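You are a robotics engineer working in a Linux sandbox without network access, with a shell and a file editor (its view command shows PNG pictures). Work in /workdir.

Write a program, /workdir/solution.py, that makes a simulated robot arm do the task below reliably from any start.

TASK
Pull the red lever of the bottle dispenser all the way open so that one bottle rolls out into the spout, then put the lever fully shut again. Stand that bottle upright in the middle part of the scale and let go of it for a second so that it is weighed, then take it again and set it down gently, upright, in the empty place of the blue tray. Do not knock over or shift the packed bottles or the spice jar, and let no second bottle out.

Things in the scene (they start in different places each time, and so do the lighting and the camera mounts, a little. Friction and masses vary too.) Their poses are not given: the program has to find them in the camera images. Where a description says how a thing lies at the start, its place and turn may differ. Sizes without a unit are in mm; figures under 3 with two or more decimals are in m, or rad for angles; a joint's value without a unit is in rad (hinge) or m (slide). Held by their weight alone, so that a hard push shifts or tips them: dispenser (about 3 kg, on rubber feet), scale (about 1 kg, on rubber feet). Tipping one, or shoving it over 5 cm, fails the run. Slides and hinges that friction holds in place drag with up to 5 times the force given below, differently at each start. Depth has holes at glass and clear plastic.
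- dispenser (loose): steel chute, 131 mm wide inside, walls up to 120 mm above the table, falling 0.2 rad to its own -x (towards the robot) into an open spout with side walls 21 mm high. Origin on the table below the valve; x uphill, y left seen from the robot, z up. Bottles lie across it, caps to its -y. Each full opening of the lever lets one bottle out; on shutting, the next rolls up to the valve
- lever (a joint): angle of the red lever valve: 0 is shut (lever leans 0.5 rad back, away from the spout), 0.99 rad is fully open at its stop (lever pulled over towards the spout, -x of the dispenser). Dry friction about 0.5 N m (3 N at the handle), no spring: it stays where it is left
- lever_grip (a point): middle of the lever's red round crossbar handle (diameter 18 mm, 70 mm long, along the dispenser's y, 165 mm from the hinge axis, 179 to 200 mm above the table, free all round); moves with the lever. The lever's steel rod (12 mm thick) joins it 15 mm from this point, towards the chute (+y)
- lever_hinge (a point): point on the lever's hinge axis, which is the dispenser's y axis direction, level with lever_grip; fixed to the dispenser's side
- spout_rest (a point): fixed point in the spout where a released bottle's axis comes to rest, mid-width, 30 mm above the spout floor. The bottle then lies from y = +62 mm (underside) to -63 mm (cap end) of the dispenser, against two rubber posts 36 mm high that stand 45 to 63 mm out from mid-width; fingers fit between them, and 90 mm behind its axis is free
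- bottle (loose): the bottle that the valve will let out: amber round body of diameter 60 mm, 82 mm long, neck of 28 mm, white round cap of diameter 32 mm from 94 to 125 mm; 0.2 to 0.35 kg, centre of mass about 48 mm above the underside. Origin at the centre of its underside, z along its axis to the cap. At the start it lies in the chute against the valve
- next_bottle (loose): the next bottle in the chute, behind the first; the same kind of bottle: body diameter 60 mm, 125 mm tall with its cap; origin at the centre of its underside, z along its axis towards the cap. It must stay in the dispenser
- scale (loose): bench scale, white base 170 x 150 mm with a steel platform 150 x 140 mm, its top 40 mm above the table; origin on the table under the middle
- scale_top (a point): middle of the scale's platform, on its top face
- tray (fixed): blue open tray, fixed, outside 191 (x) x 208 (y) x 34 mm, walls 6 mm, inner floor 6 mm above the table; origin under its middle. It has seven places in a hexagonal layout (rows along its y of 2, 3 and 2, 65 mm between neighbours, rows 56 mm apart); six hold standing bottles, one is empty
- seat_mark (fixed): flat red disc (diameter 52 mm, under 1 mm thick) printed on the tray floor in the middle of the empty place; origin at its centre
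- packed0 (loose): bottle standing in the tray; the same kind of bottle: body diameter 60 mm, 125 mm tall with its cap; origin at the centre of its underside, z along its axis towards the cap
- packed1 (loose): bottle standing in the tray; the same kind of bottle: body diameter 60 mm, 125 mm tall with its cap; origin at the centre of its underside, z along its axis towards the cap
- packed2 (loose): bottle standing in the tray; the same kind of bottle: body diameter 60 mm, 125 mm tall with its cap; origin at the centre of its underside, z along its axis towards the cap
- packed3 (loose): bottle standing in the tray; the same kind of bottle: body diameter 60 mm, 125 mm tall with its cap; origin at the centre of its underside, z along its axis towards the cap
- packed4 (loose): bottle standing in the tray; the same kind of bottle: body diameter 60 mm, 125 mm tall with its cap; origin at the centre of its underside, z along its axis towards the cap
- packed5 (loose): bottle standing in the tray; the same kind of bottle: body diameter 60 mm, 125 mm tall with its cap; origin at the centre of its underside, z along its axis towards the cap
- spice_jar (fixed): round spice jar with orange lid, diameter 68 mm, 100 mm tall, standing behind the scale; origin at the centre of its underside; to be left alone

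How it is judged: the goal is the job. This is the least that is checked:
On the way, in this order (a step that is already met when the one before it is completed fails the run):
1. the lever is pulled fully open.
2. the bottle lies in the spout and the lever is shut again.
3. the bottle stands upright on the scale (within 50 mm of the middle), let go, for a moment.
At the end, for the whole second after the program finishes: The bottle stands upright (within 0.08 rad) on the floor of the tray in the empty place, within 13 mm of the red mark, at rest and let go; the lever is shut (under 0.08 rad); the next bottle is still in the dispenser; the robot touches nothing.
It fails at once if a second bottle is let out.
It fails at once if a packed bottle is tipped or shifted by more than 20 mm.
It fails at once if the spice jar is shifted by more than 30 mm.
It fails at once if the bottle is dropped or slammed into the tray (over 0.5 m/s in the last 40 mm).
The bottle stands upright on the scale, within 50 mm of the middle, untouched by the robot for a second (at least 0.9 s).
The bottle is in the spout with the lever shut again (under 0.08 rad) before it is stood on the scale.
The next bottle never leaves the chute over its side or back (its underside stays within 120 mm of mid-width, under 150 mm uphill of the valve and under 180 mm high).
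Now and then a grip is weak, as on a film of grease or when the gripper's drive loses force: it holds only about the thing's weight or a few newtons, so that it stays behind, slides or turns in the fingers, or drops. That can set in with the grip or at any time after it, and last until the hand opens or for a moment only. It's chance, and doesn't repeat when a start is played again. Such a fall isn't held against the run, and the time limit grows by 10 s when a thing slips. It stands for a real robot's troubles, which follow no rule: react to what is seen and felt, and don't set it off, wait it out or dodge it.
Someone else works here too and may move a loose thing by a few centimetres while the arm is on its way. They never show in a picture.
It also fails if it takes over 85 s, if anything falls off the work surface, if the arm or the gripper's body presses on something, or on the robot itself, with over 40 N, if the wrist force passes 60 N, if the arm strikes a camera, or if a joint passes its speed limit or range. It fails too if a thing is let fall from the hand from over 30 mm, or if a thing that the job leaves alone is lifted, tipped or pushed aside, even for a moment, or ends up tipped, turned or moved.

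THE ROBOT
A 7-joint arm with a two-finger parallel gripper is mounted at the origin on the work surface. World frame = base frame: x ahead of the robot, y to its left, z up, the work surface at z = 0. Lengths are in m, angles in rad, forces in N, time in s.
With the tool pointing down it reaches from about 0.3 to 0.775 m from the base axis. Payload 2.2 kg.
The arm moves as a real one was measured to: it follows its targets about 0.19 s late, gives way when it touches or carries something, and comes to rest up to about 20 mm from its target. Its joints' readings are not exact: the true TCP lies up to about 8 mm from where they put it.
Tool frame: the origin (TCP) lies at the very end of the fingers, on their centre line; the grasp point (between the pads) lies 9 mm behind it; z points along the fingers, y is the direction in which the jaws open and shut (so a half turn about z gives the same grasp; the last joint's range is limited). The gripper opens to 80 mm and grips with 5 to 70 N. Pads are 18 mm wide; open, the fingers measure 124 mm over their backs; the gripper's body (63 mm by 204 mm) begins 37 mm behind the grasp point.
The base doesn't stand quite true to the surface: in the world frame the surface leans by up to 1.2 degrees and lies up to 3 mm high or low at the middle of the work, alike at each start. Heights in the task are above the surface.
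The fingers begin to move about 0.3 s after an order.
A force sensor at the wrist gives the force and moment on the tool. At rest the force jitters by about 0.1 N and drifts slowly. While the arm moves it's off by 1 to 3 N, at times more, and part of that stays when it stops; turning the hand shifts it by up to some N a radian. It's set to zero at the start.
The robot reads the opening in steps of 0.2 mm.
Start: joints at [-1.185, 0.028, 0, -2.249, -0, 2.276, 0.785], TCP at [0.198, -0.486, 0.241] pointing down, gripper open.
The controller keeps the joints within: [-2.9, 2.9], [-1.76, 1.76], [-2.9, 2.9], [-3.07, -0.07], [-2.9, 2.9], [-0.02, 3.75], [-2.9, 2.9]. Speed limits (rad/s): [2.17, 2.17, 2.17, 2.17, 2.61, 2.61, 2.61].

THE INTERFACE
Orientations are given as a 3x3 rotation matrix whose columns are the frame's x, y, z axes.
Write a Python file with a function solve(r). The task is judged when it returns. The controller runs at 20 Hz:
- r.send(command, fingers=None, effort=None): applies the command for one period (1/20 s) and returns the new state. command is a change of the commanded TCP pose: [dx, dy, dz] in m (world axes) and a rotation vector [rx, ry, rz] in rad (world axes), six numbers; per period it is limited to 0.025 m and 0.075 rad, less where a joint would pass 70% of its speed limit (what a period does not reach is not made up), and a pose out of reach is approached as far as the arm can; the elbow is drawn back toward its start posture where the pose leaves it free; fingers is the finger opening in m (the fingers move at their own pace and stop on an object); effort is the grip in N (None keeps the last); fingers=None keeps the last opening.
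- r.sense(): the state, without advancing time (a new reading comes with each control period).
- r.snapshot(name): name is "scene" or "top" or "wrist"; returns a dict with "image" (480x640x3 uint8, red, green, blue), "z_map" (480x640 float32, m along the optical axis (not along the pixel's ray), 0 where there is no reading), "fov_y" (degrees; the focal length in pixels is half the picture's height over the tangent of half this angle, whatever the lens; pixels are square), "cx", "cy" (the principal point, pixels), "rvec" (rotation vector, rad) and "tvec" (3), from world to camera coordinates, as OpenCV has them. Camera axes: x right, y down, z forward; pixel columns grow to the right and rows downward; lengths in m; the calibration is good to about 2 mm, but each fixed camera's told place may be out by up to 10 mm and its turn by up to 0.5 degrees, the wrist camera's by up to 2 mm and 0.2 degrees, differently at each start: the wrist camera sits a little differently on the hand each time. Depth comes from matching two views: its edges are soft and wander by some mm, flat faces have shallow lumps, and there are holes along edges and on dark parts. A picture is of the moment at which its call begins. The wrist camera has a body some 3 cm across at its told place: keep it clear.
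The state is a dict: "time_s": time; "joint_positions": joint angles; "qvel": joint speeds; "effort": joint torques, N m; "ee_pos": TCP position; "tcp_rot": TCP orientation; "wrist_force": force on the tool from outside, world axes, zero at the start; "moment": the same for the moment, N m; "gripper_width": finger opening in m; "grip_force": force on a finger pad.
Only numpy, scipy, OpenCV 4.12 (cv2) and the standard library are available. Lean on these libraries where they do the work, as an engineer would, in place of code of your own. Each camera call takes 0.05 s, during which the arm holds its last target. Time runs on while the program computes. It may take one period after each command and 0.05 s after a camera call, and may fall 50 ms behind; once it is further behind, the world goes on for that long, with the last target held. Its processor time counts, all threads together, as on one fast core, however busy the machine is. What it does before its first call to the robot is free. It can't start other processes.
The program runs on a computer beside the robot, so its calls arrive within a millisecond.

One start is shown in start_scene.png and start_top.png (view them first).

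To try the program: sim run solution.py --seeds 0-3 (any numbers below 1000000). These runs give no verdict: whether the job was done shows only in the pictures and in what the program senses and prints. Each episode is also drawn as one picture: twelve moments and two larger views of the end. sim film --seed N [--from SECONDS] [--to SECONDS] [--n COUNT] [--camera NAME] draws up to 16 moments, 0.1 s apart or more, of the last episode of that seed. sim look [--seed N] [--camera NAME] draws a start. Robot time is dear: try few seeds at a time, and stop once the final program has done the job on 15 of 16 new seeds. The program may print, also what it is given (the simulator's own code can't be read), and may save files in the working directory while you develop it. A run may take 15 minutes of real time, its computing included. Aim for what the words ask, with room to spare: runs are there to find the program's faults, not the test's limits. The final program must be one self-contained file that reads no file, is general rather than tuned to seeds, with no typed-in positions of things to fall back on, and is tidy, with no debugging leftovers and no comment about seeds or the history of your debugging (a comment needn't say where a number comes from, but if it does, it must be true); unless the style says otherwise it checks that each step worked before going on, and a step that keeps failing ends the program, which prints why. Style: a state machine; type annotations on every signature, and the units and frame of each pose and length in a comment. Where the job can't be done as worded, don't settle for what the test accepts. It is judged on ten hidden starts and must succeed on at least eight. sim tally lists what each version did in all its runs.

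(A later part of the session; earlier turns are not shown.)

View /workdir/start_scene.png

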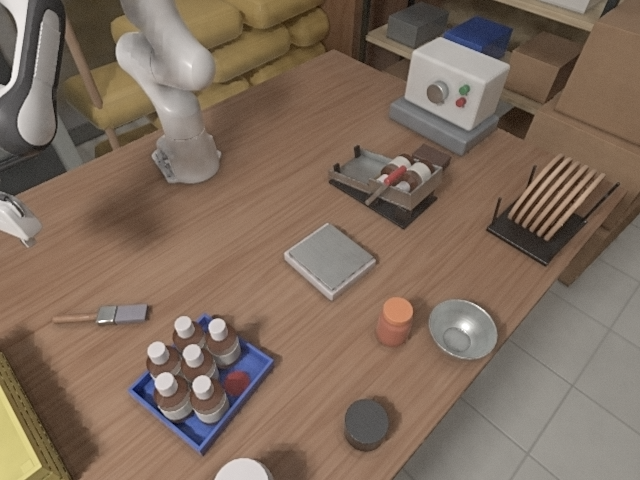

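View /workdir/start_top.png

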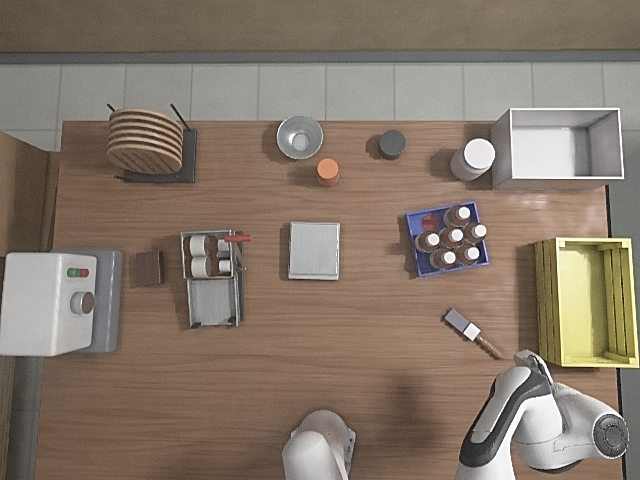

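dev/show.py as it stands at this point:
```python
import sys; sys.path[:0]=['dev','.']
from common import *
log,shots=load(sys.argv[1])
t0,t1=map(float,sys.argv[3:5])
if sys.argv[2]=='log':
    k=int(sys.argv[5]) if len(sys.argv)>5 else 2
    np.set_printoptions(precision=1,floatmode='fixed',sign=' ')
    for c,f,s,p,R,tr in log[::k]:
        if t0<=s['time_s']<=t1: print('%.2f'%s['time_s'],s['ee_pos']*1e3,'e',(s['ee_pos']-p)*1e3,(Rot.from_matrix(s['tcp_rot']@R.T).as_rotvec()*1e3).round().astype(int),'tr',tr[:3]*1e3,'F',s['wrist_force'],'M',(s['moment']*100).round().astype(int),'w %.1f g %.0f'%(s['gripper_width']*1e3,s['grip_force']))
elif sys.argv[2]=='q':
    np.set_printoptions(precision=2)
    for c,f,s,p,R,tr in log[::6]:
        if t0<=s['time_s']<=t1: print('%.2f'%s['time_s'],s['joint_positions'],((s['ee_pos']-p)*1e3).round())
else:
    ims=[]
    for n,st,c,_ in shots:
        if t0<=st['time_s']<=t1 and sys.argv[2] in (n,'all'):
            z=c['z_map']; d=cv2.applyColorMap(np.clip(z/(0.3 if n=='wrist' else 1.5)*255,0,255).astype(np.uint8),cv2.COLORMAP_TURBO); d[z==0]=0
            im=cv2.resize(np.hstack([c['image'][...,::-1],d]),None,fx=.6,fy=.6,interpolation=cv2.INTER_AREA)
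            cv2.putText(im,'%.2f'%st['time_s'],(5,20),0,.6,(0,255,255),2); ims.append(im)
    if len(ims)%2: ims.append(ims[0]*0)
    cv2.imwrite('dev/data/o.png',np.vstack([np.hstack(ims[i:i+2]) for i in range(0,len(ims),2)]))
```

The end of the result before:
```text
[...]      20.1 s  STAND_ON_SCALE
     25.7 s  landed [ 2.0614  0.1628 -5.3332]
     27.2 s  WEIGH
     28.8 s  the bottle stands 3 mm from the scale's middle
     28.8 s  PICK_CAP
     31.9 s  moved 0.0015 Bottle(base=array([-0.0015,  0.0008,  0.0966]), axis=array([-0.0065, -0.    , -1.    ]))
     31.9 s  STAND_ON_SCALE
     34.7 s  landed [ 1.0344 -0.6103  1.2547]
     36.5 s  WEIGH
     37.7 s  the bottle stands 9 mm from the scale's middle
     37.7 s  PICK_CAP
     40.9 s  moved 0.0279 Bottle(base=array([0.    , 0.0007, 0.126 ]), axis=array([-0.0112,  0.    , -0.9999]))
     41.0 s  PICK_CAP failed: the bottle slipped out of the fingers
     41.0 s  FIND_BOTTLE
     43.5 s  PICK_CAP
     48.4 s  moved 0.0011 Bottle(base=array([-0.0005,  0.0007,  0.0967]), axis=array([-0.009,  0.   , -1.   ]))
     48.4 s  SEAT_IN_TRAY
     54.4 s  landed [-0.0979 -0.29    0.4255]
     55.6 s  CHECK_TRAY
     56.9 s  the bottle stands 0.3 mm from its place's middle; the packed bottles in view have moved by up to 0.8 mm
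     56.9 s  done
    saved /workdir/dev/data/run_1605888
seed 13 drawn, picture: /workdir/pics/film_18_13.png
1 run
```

```bash
cd /workdir; python3 dev/show.py 1605888 log 39.8 41.2 1 | cut -c1-160
```

```text
39.80 [431.8 -61.1 139.5] e [-0.2 -0.6 -1.9] [ 2  3  4] tr [ 0.1 -1.5 -0.9] F [ 1.1 -0.2 -0.1] M [ 1  4  1] w 52.0 g 0
39.85 [431.8 -61.1 139.5] e [-0.2 -0.6 -1.8] [ 2  2  3] tr [ 0.1 -1.4 -0.6] F [ 0.9 -0.2 -0.2] M [ 2  2  3] w 49.9 g 0
39.90 [431.8 -61.1 139.5] e [-0.2 -0.6 -1.8] [ 2  2  3] tr [ 0.1 -1.4 -0.3] F [ 1.2 -0.3 -0.1] M [ 0  2  3] w 45.8 g 0
39.95 [431.8 -61.1 139.5] e [-0.2 -0.6 -1.8] [ 2  2  3] tr [ 0.2 -1.3  0.0] F [ 1.0 -0.3 -0.2] M [ 1  6  4] w 41.3 g 0
40.00 [431.8 -61.2 139.5] e [-0.2 -0.6 -1.9] [ 2  2  2] tr [ 0.2 -1.2  0.3] F [ 0.8 -0.4 -0.0] M [ 0  4  3] w 36.3 g 0
40.05 [431.8 -61.2 139.5] e [-0.2 -0.6 -1.8] [ 1  2  2] tr [ 0.2 -1.2  0.6] F [ 1.4 -0.4 -2.6] M [  2 -24   4] w 31.5 g 27
40.10 [431.9 -61.2 139.5] e [-0.1 -0.7 -1.8] [ 1  2  2] tr [ 0.2 -1.1  0.9] F [ 1.2 -0.4 -1.6] M [ 0 -1  5] w 30.9 g 70
40.15 [431.9 -61.2 139.5] e [-0.1 -0.7 -1.8] [ 1  2  2] tr [ 0.2 -1.0  1.2] F [ 1.1 -0.1 -1.5] M [ 4  2  3] w 30.9 g 70
40.20 [431.9 -61.2 139.5] e [-0.1 -0.7 -1.8] [ 1  2  1] tr [ 0.3 -0.9  1.5] F [ 1.0 -0.2 -1.6] M [ 2  0  3] w 30.9 g 70
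40.25 [431.9 -61.2 139.5] e [-0.1 -0.7 -3.1] [ 1  2  1] tr [ 0.3 -0.9  1.8] F [ 0.7 -0.3 -1.3] M [ 1  6  4] w 31.5 g 24
40.30 [431.9 -61.2 139.5] e [-0.1 -0.7 -5.7] [ 1  2  1] tr [ 0.3 -0.8  2.1] F [ 0.8 -0.3 -1.1] M [ 3  4  3] w 31.5 g 19
40.35 [431.9 -61.2 139.5] e [-0.1 -0.8 -9.6] [ 1  2  1] tr [ 0.3 -0.7  2.4] F [ 0.8 -0.1 -1.3] M [ 3  4  4] w 31.5 g 19
40.40 [431.9 -61.2 139.6] e [  0.0  -0.9 -14.7] [ 1  2  1] tr [ 0.3 -0.7  2.7] F [ 0.8 -0.2 -2.1] M [ 0  6  3] w 31.5 g 19
40.45 [432.1 -61.2 140.1] e [  0.2  -1.1 -20.3] [ 1  1  1] tr [ 0.4 -0.6  3.0] F [ 0.8 -0.4 -2.4] M [ 2  8  3] w 31.5 g 19
40.50 [432.7 -61.3 141.3] e [  0.8  -1.2 -23.7] [ 0 -2  1] tr [ 0.3 -0.5  3.6] F [ 0.5 -0.3 -3.0] M [  1  12   3] w 31.5 g 19
40.55 [433.7 -61.5 143.7] e [  1.9  -1.5 -24.8] [-1 -7  1] tr [ 0.2 -0.4  4.5] F [ 1.0 -0.7 -2.2] M [ 0  7  4] w 31.5 g 19
40.60 [434.6 -61.6 147.2] e [  2.8  -1.6 -23.4] [ -2 -11   1] tr [-0.1 -0.2  5.7] F [ 0.8 -0.3 -2.5] M [ 2  5  2] w 31.5 g 19
40.65 [435.0 -61.7 151.7] e [  3.3  -1.7 -19.7] [ -2 -12   1] tr [-0.5 -0.1  7.2] F [ 1.7 -0.1 -1.8] M [ 1  6  3] w 31.5 g 19
40.70 [435.1 -61.7 157.0] e [  3.4  -1.7 -14.4] [ -3 -11   1] tr [-1.0  0.1  8.9] F [ 1.3 -0.8 -1.5] M [ 1  5  3] w 31.3 g 19
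40.75 [434.9 -61.6 162.6] e [ 3.1 -1.7 -8.8] [-3 -9  1] tr [-1.6  0.3 10.4] F [ 1.5 -0.5 -2.9] M [ 0  4  0] w 30.9 g 19
40.80 [434.5 -61.5 168.1] e [ 2.8 -1.5 -3.2] [-4 -8  2] tr [-2.1  0.5 11.5] F [ 0.9 -0.9 -0.9] M [ 3  5  2] w 25.2 g 0
40.95 [434.0 -61.2 181.2] e [ 2.4 -0.6 11.1] [ -7 -16   1] tr [-2.5  0.7 10.4] F [ 2.6 -0.4  1.1] M [ 1  8  4] w 2.1 g 0
41.00 [434.0 -61.2 183.3] e [ 0.0  0.0  1.0] [ 0 -2  0] tr [-2.5  0.7 10.4] F [ 1.4 -0.1  0.9] M [ 2  8  2] w 0.8 g 0
41.05 [434.1 -61.2 183.8] e [ 0.2 -0.0 -0.8] [-1 -3  0] tr [-2.5  0.7 10.1] F [ 1.1 -0.6 -0.6] M [-1  9  3] w 0.4 g 0
41.10 [434.2 -61.2 183.9] e [ 0.3 -0.1 -4.0] [-1 -3  0] tr [-2.5  0.7  9.7] F [ 1.0  0.1 -0.4] M [  4  10   4] w 0.4 g 0
41.15 [434.4 -61.2 184.4] e [ 0.5 -0.2 -6.8] [-1 -4  0] tr [-2.5  0.7  9.3] F [ 1.0 -0.0 -0.6] M [ 6  5  3] w 0.4 g 0
41.20 [434.7 -61.2 185.3] e [ 0.8 -0.3 -9.3] [-1 -6  0] tr [-2.6  0.7  8.8] F [ 1.0 -0.6 -0.3] M [ 2  6  3] w 0.4 g 0
```

```bash
cd /workdir && sed -n 1,520p solution.py
```

```bash
cd /workdir && sed -n 520,960p solution.py
```

```bash
cd /workdir && sed -n 960,1400p solution.py; cat dev/ed.py
```

```text
"""Dispense one bottle, weigh it, and stand it in the empty place of the tray.

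Units: m, rad, N and s throughout. Frames:
  base   the robot's world frame, in which it reports poses and takes commands.
  table  the base frame levelled on the work surface as the wrist camera last saw it:
         x ahead, y left, z the height above the surface. The job is planned in it.
  tool   origin at the TCP, z along the fingers, y across the jaws, the camera on +x.
"""
from __future__ import annotations

from collections import Counter
from enum import Enum, auto
from typing import Any, Callable, Iterator, NamedTuple

import cv2
import numpy as np
from scipy.ndimage import uniform_filter1d
from scipy.optimize import least_squares
from scipy.spatial import cKDTree
from scipy.spatial.transform import Rotation

cv2.setNumThreads(1)
Array = np.ndarray
UP = np.array([0.0, 0.0, 1.0])
LEVEL = np.array([1.0, 1.0, 0.0])    # as a factor, drops the height

# ---------------------------------------------------------------- the robot
PERIOD = 0.05        # s, one control period
LAG_TICKS = 5        # periods from a set point to the reading that shows it, rounded up
PAD_DEPTH = 0.009    # m, grasp point behind the TCP along tool z
JAWS_OPEN = 0.080    # m
GRIP_FORCE = 70.0    # N
JOINT_LOW = np.array([-2.9, -1.76, -2.9, -3.07, -2.9, -0.02, -2.9])    # rad
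JOINT_HIGH = np.array([2.9, 1.76, 2.9, -0.07, 2.9, 3.75, 2.9])         # rad
JOINT_SPEED = 0.58 * np.array([2.17] * 4 + [2.61] * 3)                 # rad/s, used for pacing
TURN_SPEED = 1.35    # rad/s, fastest turn of the tool
# Modified Denavit-Hartenberg rows: a (m), d (m), alpha (rad).
LINKS = ((0.0, 0.333, 0.0), (0.0, 0.0, -np.pi / 2), (0.0, 0.316, np.pi / 2),
         (0.0825, 0.0, np.pi / 2), (-0.0825, 0.384, -np.pi / 2), (0.0, 0.0, np.pi / 2),
         (0.088, 0.2192, np.pi / 2))
# Spheres that cover fingers, gripper body, camera and wrist: x, y, z, radius (m, tool frame).
HAND = np.array([(0.0, y, z, 0.014) for y in (-0.05, 0.05) for z in (-0.012, -0.035)]
                + [(0.0, y, z, 0.033) for y in (-0.072, -0.036, 0.0, 0.036, 0.072)
                   for z in (-0.075, -0.095)]
                + [(0.070, -0.009, -0.092, 0.025)]
                + [(0.0, 0.0, z, 0.058) for z in (-0.15, -0.19, -0.23, -0.27)])
FINGER_SPHERES = 4   # the first rows of HAND

# ---------------------------------------------------------------- the things
BODY_RADIUS = 0.030      # m
CAP_RADIUS = 0.016       # m
BOTTLE_LENGTH = 0.125    # m; the next four are m along the axis from the underside
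CAP_START = 0.094
LABEL_MIDDLE = 0.041
BODY_GRIP = 0.064
CAP_GRIP = 0.109
BOTTLE_SPHERES = ((0.02, 0.036), (0.06, 0.036), (0.11, 0.022))   # m along the axis, m radius
BODY_TILT = 0.42         # rad by which the hand leans towards the cap in the body grip
LEVER_RADIUS = 0.165     # m, hinge to handle
LEVER_LEAN = 0.5         # rad back from upright when shut
LEVER_TRAVEL = 0.99      # rad, shut to fully open
HINGE_HEIGHT = 0.0345    # m above the surface
HANDLE_RADIUS = 0.009    # m
SPOUT_REST = np.array([-0.131, 0.109, 0.020])   # m from the hinge point, dispenser axes
SCALE_HEIGHT = 0.040     # m, platform above the surface
TRAY_FLOOR = 0.006       # m above the surface
MARK_RADIUS = 0.026      # m
TRAY_PITCH = 0.065       # m between neighbouring places


class StepFailed(Exception):
    """A step did not achieve its aim; the message says why."""


# ================================================================ geometry
class Pose(NamedTuple):
    """A rigid frame given in a parent frame."""
    p: Array    # m, origin
    R: Array    # 3x3, the frame's axes as columns

    def apply(self, points: Array) -> Array:
        """Map points (m) from this frame to the parent frame."""
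        return points @ self.R.T + self.p

    def times(self, other: Pose) -> Pose:
        return Pose(self.apply(other.p), self.R @ other.R)

    def inverse(self) -> Pose:
        return Pose(-self.R.T @ self.p, self.R.T)

    def shifted(self, offset: Array) -> Pose:
        """The same frame moved by offset (m, parent axes)."""
        return Pose(self.p + offset, self.R)

    def at_height(self, z: float) -> Pose:
        """The same frame with its origin at height z (m, parent frame)."""
        return Pose(np.array([self.p[0], self.p[1], z]), self.R)


BASE = Pose(np.zeros(3), np.eye(3))


class Bottle(NamedTuple):
    """Where a bottle is, in the table frame unless said otherwise."""
    base: Array    # m, centre of the underside
    axis: Array    # unit vector towards the cap

    def point(self, along: float) -> Array:
        """The point of the axis that lies `along` m from the underside."""
        return self.base + along * self.axis

    def outline(self) -> Array:
        """Points (m) round the body, the shoulder and the cap's top."""
        angles = np.arange(12) * np.pi / 6
        ring = np.column_stack([np.cos(angles), np.sin(angles)]) @ np.linalg.svd(self.axis[None])[2][1:]
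        rings = ((0.0, BODY_RADIUS), (0.04, BODY_RADIUS), (0.082, BODY_RADIUS), (BOTTLE_LENGTH, CAP_RADIUS))
        return np.vstack([self.point(along) + radius * ring for along, radius in rings])

    def mapped(self, frame: Pose) -> Bottle:
        """The bottle, given in `frame`, expressed in that frame's parent."""
        return Bottle(frame.apply(self.base), frame.R @ self.axis)


def upright(top: Array) -> Bottle:
    """The standing bottle whose cap has its top at `top` (m, table frame)."""
    return Bottle(top - BOTTLE_LENGTH * UP, UP)


def norm(vector: Array) -> float:
    return float(np.linalg.norm(vector))


def unit(vector: Array) -> Array:
    return vector / norm(vector)


def heading(yaw: float) -> Array:
    """Level unit vector at `yaw` rad from x."""
    return np.array([np.cos(yaw), np.sin(yaw), 0.0])


def rotation(rotvec: Array) -> Array:
    """Rotation matrix of a rotation vector (rad)."""
    return cv2.Rodrigues(np.asarray(rotvec, float))[0]


def swing(start: Array, end: Array) -> Array:
    """The smallest rotation that takes unit vector `start` to `end`."""
    return Rotation.align_vectors([end], [start])[0].as_matrix()


def pose_error(goal: Pose, pose: Pose) -> Array:
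    """Shift (m) and rotation vector (rad), in parent axes, that take `pose` to `goal`."""
    return np.r_[goal.p - pose.p, Rotation.from_matrix(goal.R @ pose.R.T).as_rotvec()]


def displaced(pose: Pose, twist: Array) -> Pose:
    """`pose` moved by a shift (m) and a rotation vector (rad) in parent axes."""
    return Pose(pose.p + twist[:3], rotation(twist[3:]) @ pose.R)


def tool_down(yaw: float) -> Array:
    """Tool orientation pointing down, with the camera's side at `yaw` rad (table frame)."""
    side = heading(yaw)
    return np.column_stack([side, np.cross(-UP, side), -UP])


def body_grip(bottle: Bottle, side: Array, flipped: bool = False) -> Pose:
    """TCP pose (m, table frame) that holds the bottle's body from direction `side`.

    The hand leans towards the cap, so that it stays above the table once the bottle stands.
    The camera is on the underside's side, or on the cap's if `flipped`.
    """
    side = unit(side - bottle.axis * (side @ bottle.axis))
    z = -np.cos(BODY_TILT) * side - np.sin(BODY_TILT) * bottle.axis
    x = (np.sin(BODY_TILT) * side - np.cos(BODY_TILT) * bottle.axis) * (-1.0 if flipped else 1.0)
    tcp = bottle.point(BODY_GRIP) + (PAD_DEPTH - 0.002) * z
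    return Pose(tcp, np.column_stack([x, np.cross(z, x), z]))


def cap_grip(top: Array, yaw: float) -> Pose:
    """TCP pose (m, table frame) that holds the cap whose top is at `top` from above."""
    return Pose(top - (BOTTLE_LENGTH - CAP_GRIP + PAD_DEPTH) * UP, tool_down(yaw))


def standing_pose(held: Bottle, spot: Array, yaw: float) -> Pose:
    """TCP pose (m, table frame) that stands `held` (tool frame) on `spot`.

    `yaw` (rad) turns the hand about the bottle, as in tool_down.
    """
    jaws = unit(np.array([0.0, 1.0, 0.0]) - held.axis[1] * held.axis)
    level = tool_down(yaw)[:, 1]
    R = (np.column_stack([level, UP, np.cross(level, UP)])
         @ np.array([jaws, held.axis, np.cross(jaws, held.axis)]))
    return Pose(spot - R @ held.base, R)


def backed_off(grip: Pose) -> Pose:
    """The TCP pose `grip` (m, table frame) drawn back a little along the fingers, and raised."""
    return grip.shifted(0.005 * UP - 0.025 * grip.R[:, 2])


class Dispenser(NamedTuple):
    """The dispenser's place in the table frame."""
    hinge: Array    # m, point of the hinge axis level with the handle's middle
    yaw: float      # rad, direction of uphill

    @staticmethod
    def from_handle(middle: Array, yaw: float, angle: float) -> Dispenser:
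        """The dispenser whose handle is at `middle` (m, table frame), `angle` rad open."""
        return Dispenser(middle - Dispenser(np.zeros(3), yaw).handle(angle), yaw)

    @property
    def frame(self) -> Pose:
        return Pose(self.hinge, rotation(self.yaw * UP))

    def handle(self, angle: float) -> Array:
        """Middle of the handle (m, table frame) with the lever `angle` rad open."""
        lean = LEVER_LEAN - angle
        return self.hinge + LEVER_RADIUS * (np.sin(lean) * heading(self.yaw) + np.cos(lean) * UP)

    def angle_at(self, point: Array) -> float:
        """Lever angle (rad) at which the handle is as far uphill as `point` (m, table frame)."""
        uphill = (point - self.hinge) @ heading(self.yaw)
        return float(LEVER_LEAN - np.arcsin(np.clip(uphill / LEVER_RADIUS, -1.0, 1.0)))

    def spout_bottle(self) -> Bottle:
        """Where a bottle that has been let out comes to rest."""
        axis = -self.frame.R[:, 1]
        return Bottle(self.frame.apply(SPOUT_REST) - BOTTLE_LENGTH / 2 * axis, axis)

    def outline(self) -> Array:
        """Points (m, table frame) on top of the spout, the chute and the shut lever."""
        x, y = np.mgrid[-0.165:0.116:0.01, 0.035:0.18:0.01].reshape(2, -1)
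        z = np.where(x < -0.03, 0.03, 0.09)
        tip = self.frame.inverse().apply(self.handle(0.0)) + HANDLE_RADIUS * UP
        rod = np.linspace(0.0, 1.0, 18)[:, None] * tip + [0.0, 0.009, 0.0]
        bar = tip + np.linspace(-0.035, 0.035, 8)[:, None] * [0.0, 1.0, 0.0]
        return self.frame.apply(np.vstack([np.column_stack([x, y, z]), rod, bar]))


# ================================================================ arm model
def forward(joints: Array) -> tuple[Pose, Array]:
    """TCP pose (m, base frame) and 6x7 Jacobian for joint angles in rad."""
    frame, frames = np.eye(4), []
    for (a, d, alpha), angle in zip(LINKS, joints):
        ca, sa, c, s = np.cos(alpha), np.sin(alpha), np.cos(angle), np.sin(angle)
        frame = frame @ np.array([[c, -s, 0.0, a], [s * ca, c * ca, -sa, -d * sa],
                                  [s * sa, c * sa, ca, d * ca], [0.0, 0.0, 0.0, 1.0]])
        frames.append(frame[:3])
    axes, origins = np.array(frames)[:, :, 2], np.array(frames)[:, :, 3]
    tcp = Pose(frame[:3, 3], frame[:3, :3] @ rotation(-np.pi / 4 * UP))
    return tcp, np.vstack([np.cross(axes, tcp.p - origins).T, axes.T])


def step_joints(joints: Array, goal: Pose, elbow_pull: float) -> Array:
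    """One damped inverse-kinematics step towards `goal` (m, base frame), as joint angles."""
    pose, jacobian = forward(joints)
    inverse = jacobian.T @ np.linalg.inv(jacobian @ jacobian.T + 1e-4 * np.eye(6))
    pull = -elbow_pull * joints[2] * np.eye(7)[2]
    step = pull + inverse @ (pose_error(goal, pose) - jacobian @ pull)
    return joints + step / max(1.0, np.abs(step).max() / 0.5)


def solve_joints(goal: Pose) -> Array | None:
    """Elbow-up joint angles (rad) for `goal` (m, base frame); None if near or past a limit."""
    bearing = np.arctan2(goal.p[1], goal.p[0])
    sideways = goal.R[:, 2] @ heading(bearing + np.pi / 2)
    joints = np.array([bearing, 0.4, 0.0, -2.1, 1.8 * sideways, 2.3, 0.0])
    spin = forward(joints)[0].R.T @ goal.R[:, 0]
    joints[6] = np.arctan2(spin[1], spin[0])
    for _ in range(14):
        joints = step_joints(joints, goal, 0.5)
    joints[6] = (joints[6] + np.pi) % (2 * np.pi) - np.pi
    reached = norm(pose_error(goal, forward(joints)[0])) < 0.02
    free = np.all((joints > JOINT_LOW + 0.12) & (joints < JOINT_HIGH - 0.12))
    return joints if reached and free and joints[3] < -0.7 else None


def plan_path(start: Pose, joints: Array, goals: list[Pose], speed: float) -> list[Pose]:
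    """TCP poses (m, base frame), one a period, through `goals` at up to `speed` m/s.

    The TCP runs straight from goal to goal with the corners rounded. A large turn follows
    the joints' own shortest way, which keeps them off their limits.
    """
    poses, times = [start], [0.0]
    for goal in goals:
        origin, first = poses[-1], joints
        twist = pose_error(goal, origin)
        wraps = abs(joints[6]) + norm(twist[3:]) > JOINT_HIGH[6]
        last = solve_joints(goal) if wraps or norm(twist[3:]) > 0.6 else None
        count = int(max(norm(twist[:3]) / 0.03, norm(twist[3:]) / 0.1)) + 1
        for share in np.arange(1, count + 1) / count:
            pose = displaced(origin, share * twist)
            if last is not None and share < 1.0:
                pose = Pose(pose.p, forward(first + share * (last - first))[0].R)
            step, before = pose_error(pose, poses[-1]), joints
            joints = step_joints(step_joints(joints, pose, 0.03), pose, 0.03)
            joint_time = np.max(np.abs(joints - before) / JOINT_SPEED)
            times.append(times[-1] + max(norm(step[:3]) / speed, norm(step[3:]) / TURN_SPEED,
                                         joint_time, 1e-3))
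            poses.append(pose)
    turns = Rotation.from_matrix([pose.R for pose in poses]).as_quat()
    turns[1:] *= np.cumprod(np.sign(np.sum(turns[1:] * turns[:-1], axis=1)))[:, None]
    columns = np.column_stack([[pose.p for pose in poses], turns]).T
    ramp = 1 if speed < 0.06 else 2 if speed < 0.16 else 4
    ticks = np.arange(1 - ramp, np.ceil(times[-1] / PERIOD) + ramp + 1) * PERIOD
    rows = np.column_stack([np.interp(ticks, times, column) for column in columns])
    rows = uniform_filter1d(rows, 2 * ramp + 1, axis=0, mode="nearest")
    return [Pose(p, R) for p, R in zip(rows[:, :3], Rotation.from_quat(rows[:, 3:]).as_matrix())]


class Arm:
    """Moves the TCP in the table frame, with feedback against joint friction and sag."""

    def __init__(self, robot: Any) -> None:
        self.robot = robot
        self.state: dict[str, Any] = robot.sense()
        self.table = BASE                                # m, table frame in the base frame
        self.watch: Callable[[], None] | None = None     # called after every period
        self._sent = self._measured()                    # m, base frame: commanded pose
        self._wanted = [self._sent] * (LAG_TICKS + 1)    # m, base frame: recent set points
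        self._trim = np.zeros(6)                         # m and rad, base axes: integral term
        self._push = np.zeros(6)                         # m and rad, base axes: proportional term
        self._jaws = JAWS_OPEN                           # m, ordered opening

    def _measured(self) -> Pose:
        return Pose(np.array(self.state["ee_pos"]), np.array(self.state["tcp_rot"]))

    @property
    def pose(self) -> Pose:
        """Measured TCP pose (m, table frame)."""
        return self.table.inverse().times(self._measured())

    @property
    def target(self) -> Pose:
        """Present set point (m, table frame)."""
        return self.table.inverse().times(self._wanted[-1])

    @property
    def force(self) -> Array:
        """Force on the tool (N, table axes)."""
        return self.table.R.T @ np.array(self.state["wrist_force"])

    @property
    def width(self) -> float:
        """Opening of the jaws (m)."""
        return float(self.state["gripper_width"])

    @property
    def grips_firmly(self) -> bool:
        return bool(self.state["grip_force"] > GRIP_FORCE / 2)

    @property
    def time(self) -> float:
        return float(self.state["time_s"])

    def joint_travel(self, goal: Pose) -> float:
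        """Largest joint turn (rad) from here to `goal` (m, table frame); inf if out of reach."""
        joints = solve_joints(self.table.times(goal))
        return np.inf if joints is None else float(np.abs(joints - self.state["joint_positions"]).max())

    def can_reach(self, goal: Pose) -> bool:
        """Whether the joints can take the TCP to `goal` (m, table frame)."""
        return bool(np.isfinite(self.joint_travel(goal)))

    def _correct(self, give: bool) -> None:
        """Update the feedback terms; with `give`, level errors of position are let be."""
        due = displaced(self._wanted[0], 0.4 * pose_error(self._wanted[1], self._wanted[0]))
        error = pose_error(due, self._measured())
        if give:
            error[:2] = 0.0
        # The arm swings easily about its base, so it takes less gain in that direction.
        around = np.r_[unit(np.cross(UP, due.p)), np.zeros(3)]
        swinging = around * (error @ around)
        travel = pose_error(self._wanted[-1], due) / (LAG_TICKS * PERIOD)
        if norm(travel[:3]) < 0.13 and norm(travel[3:]) < 0.15:
            self._trim += PERIOD * (3.2 * error - 1.0 * swinging)
        push = 0.7 * error - 0.55 * swinging
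        self._push = push / max(1.0, norm(push[:3]) / 0.012, norm(push[3:]) / 0.04)

    def tick(self, goal: Pose, feedback: bool = True, give: bool = False) -> None:
        """Run one period with set point `goal` (m, table frame); `give` yields to level forces."""
        self._wanted = self._wanted[1:] + [self.table.times(goal)]
        if feedback:
            self._correct(give)
        step = pose_error(displaced(self._wanted[-1], self._trim + self._push), self._sent)
        step /= max(1.0, norm(step[:3]) / 0.0245, norm(step[3:]) / 0.074)
        self._sent = displaced(self._sent, step)
        self.state = self.robot.send(step, fingers=self._jaws, effort=GRIP_FORCE)
        if self.watch:
            self.watch()

    def snapshot(self, camera: str) -> dict[str, Any]:
        """Take a picture, during which the arm holds its set point for a period."""
        shot = self.robot.snapshot(camera)
        self._wanted = self._wanted[1:] + self._wanted[-1:]
        self.state = self.robot.sense()
        return shot

    def plan(self, goals: list[Pose], speed: float) -> list[Pose]:
        """Set points (m, table frame) from here through `goals` at up to `speed` m/s."""
        path = plan_path(self._wanted[-1], np.array(self.state["joint_positions"]),
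                         [self.table.times(goal) for goal in goals], speed)
        to_table = self.table.inverse()
        return [to_table.times(pose) for pose in path]

    def follow(self, path: list[Pose]) -> None:
        """Run through set points (m, table frame), one a period."""
        for pose in path:
            self.tick(pose)

    def move(self, *goals: Pose, speed: float = 0.4) -> None:
        """Go through `goals` (m, table frame) at up to `speed` m/s."""
        self.follow(self.plan(list(goals), speed))

    def wait(self, seconds: float, feedback: bool = True) -> None:
        for _ in range(round(seconds / PERIOD)):
            self.tick(self.target, feedback)

    def relax(self) -> None:
        """Stop pressing: make the measured pose the set point."""
        self._wanted = [self._measured()] * (LAG_TICKS + 1)
        self._push = np.zeros(6)

    def order_jaws(self, width: float) -> None:
        """Have the jaws go to `width` m while the arm carries on."""
        self._jaws = width

    def set_jaws(self, width: float, feedback: bool = True) -> None:
        """Send the jaws to `width` m and wait until they arrive or stop on something."""
        self.order_jaws(width)
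        widths = [self.width]
        while len(widths) < 40 and abs(self.width - width) > 0.001:
            self.wait(PERIOD, feedback)
            widths.append(self.width)
            if len(widths) > 10 and np.ptp(widths[-3:]) < 0.0003:
                return


# ================================================================ perception
class View:
    """One picture as colour masks and a point (m, table frame) for each pixel."""

    def __init__(self, shot: dict[str, Any], table: Pose, relevel: bool,
                 offset: Array = np.zeros(3)) -> None:
        """`table` is the expected table frame (m, base frame); `offset` (m) moves the camera."""
        depth = np.asarray(shot["z_map"], np.float32)
        rows, cols = depth.shape
        self.focal = rows / 2 / np.tan(np.radians(shot["fov_y"]) / 2)    # pixels
        self.depth, self.valid = depth, depth > 0
        self._rays = np.ones((rows, cols, 3), np.float32)
        self._rays[..., 0] = (np.arange(cols) - shot["cx"]) / self.focal
        self._rays[..., 1] = ((np.arange(rows) - shot["cy"]) / self.focal)[:, None]
        local = self._rays * depth[..., None]
        camera = Pose(np.ravel(shot["tvec"]), rotation(shot["rvec"])).inverse().shifted(offset)
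        if relevel:
            table = fit_table(camera.apply(local[::8, ::8][self.valid[::8, ::8]]), table)
        self.table = table                                # m, base frame
        self.camera = table.inverse().times(camera)       # m, table frame
        self.points = cv2.transform(local, np.column_stack([self.camera.R, self.camera.p]))
        self.height = self.points[..., 2]
        hue, saturation, value = cv2.split(cv2.cvtColor(shot["image"], cv2.COLOR_RGB2HSV))
        self.white = self.valid & (saturation < 70) & (value > 50)
        self.red = ((hue < 6) | (hue > 165)) & (saturation > 80) & (value > 20)

    def between(self, low: float, high: float) -> Array:
        """Mask of the pixels from `low` to `high` m above the surface."""
        return self.valid & (self.height > low) & (self.height < high)

    def around(self, centre: Array, radius: float) -> Array:
        """Mask of the pixels within `radius` m of the vertical through `centre` (table frame)."""
        x, y = self.points[..., 0] - np.float32(centre[0]), self.points[..., 1] - np.float32(centre[1])
        return self.valid & (x * x + y * y < radius ** 2)

    def at_border(self, rows: Array, cols: Array) -> bool:
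        """Whether any of these pixels touch the picture's edge."""
        return any(index.min() < 2 or index.max() > size - 3
                   for index, size in zip((rows, cols), self.depth.shape))

    def on_level(self, pixels: tuple[Array, Array], z: float) -> Array:
        """Where the pixels' rays meet the level z: x and y (m, table frame)."""
        rays = self._rays[pixels] @ self.camera.R.T
        return (self.camera.p + rays * ((z - self.camera.p[2]) / rays[:, 2:]))[:, :2]

    def blobs(self, mask: Array, least_area: float) -> Iterator[tuple[Array, Array]]:
        """Pixel indices of each patch of `mask` that covers `least_area` m^2, largest first."""
        _, labels, stats, _ = cv2.connectedComponentsWithStats(mask.astype(np.uint8), connectivity=4)
        for index in 1 + np.argsort(-stats[1:, cv2.CC_STAT_AREA]):
            left, top, wide, tall, count = stats[index]
            if count < 12:
                return
            rows, cols = np.nonzero(labels[top:top + tall, left:left + wide] == index)
            pixels = (rows + top, cols + left)
            if count * (np.median(self.depth[pixels]) / self.focal) ** 2 >= least_area:
                yield pixels


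def fit_table(points: Array, expected: Pose) -> Pose:
    """Table frame from points (m, base frame); `expected` if too little surface shows."""
    heights = expected.inverse().apply(points)[:, 2]
    design = np.column_stack([points[:, :2], np.ones(len(points))])
    for band in (0.022, 0.010, 0.005, 0.003, 0.003):
        inside = np.abs(heights) < band
        if inside.sum() < 1000:
            return expected
        plane = np.linalg.lstsq(design[inside], points[inside, 2], rcond=None)[0]
        heights = points[:, 2] - design @ plane
    if np.linalg.eigvalsh(np.cov(points[inside, :2].T))[0] < 0.03 ** 2:
        return expected
    return Pose(plane[2] * UP, swing(UP, unit(np.array([-plane[0], -plane[1], 1.0]))))


class Handle(NamedTuple):
    """The lever's handle as seen, in the table frame."""
    middle: Array    # m
    yaw: float       # rad, the dispenser's
    whole: bool      # False if the picture's edge cuts it, so that yaw and length are unsure
```

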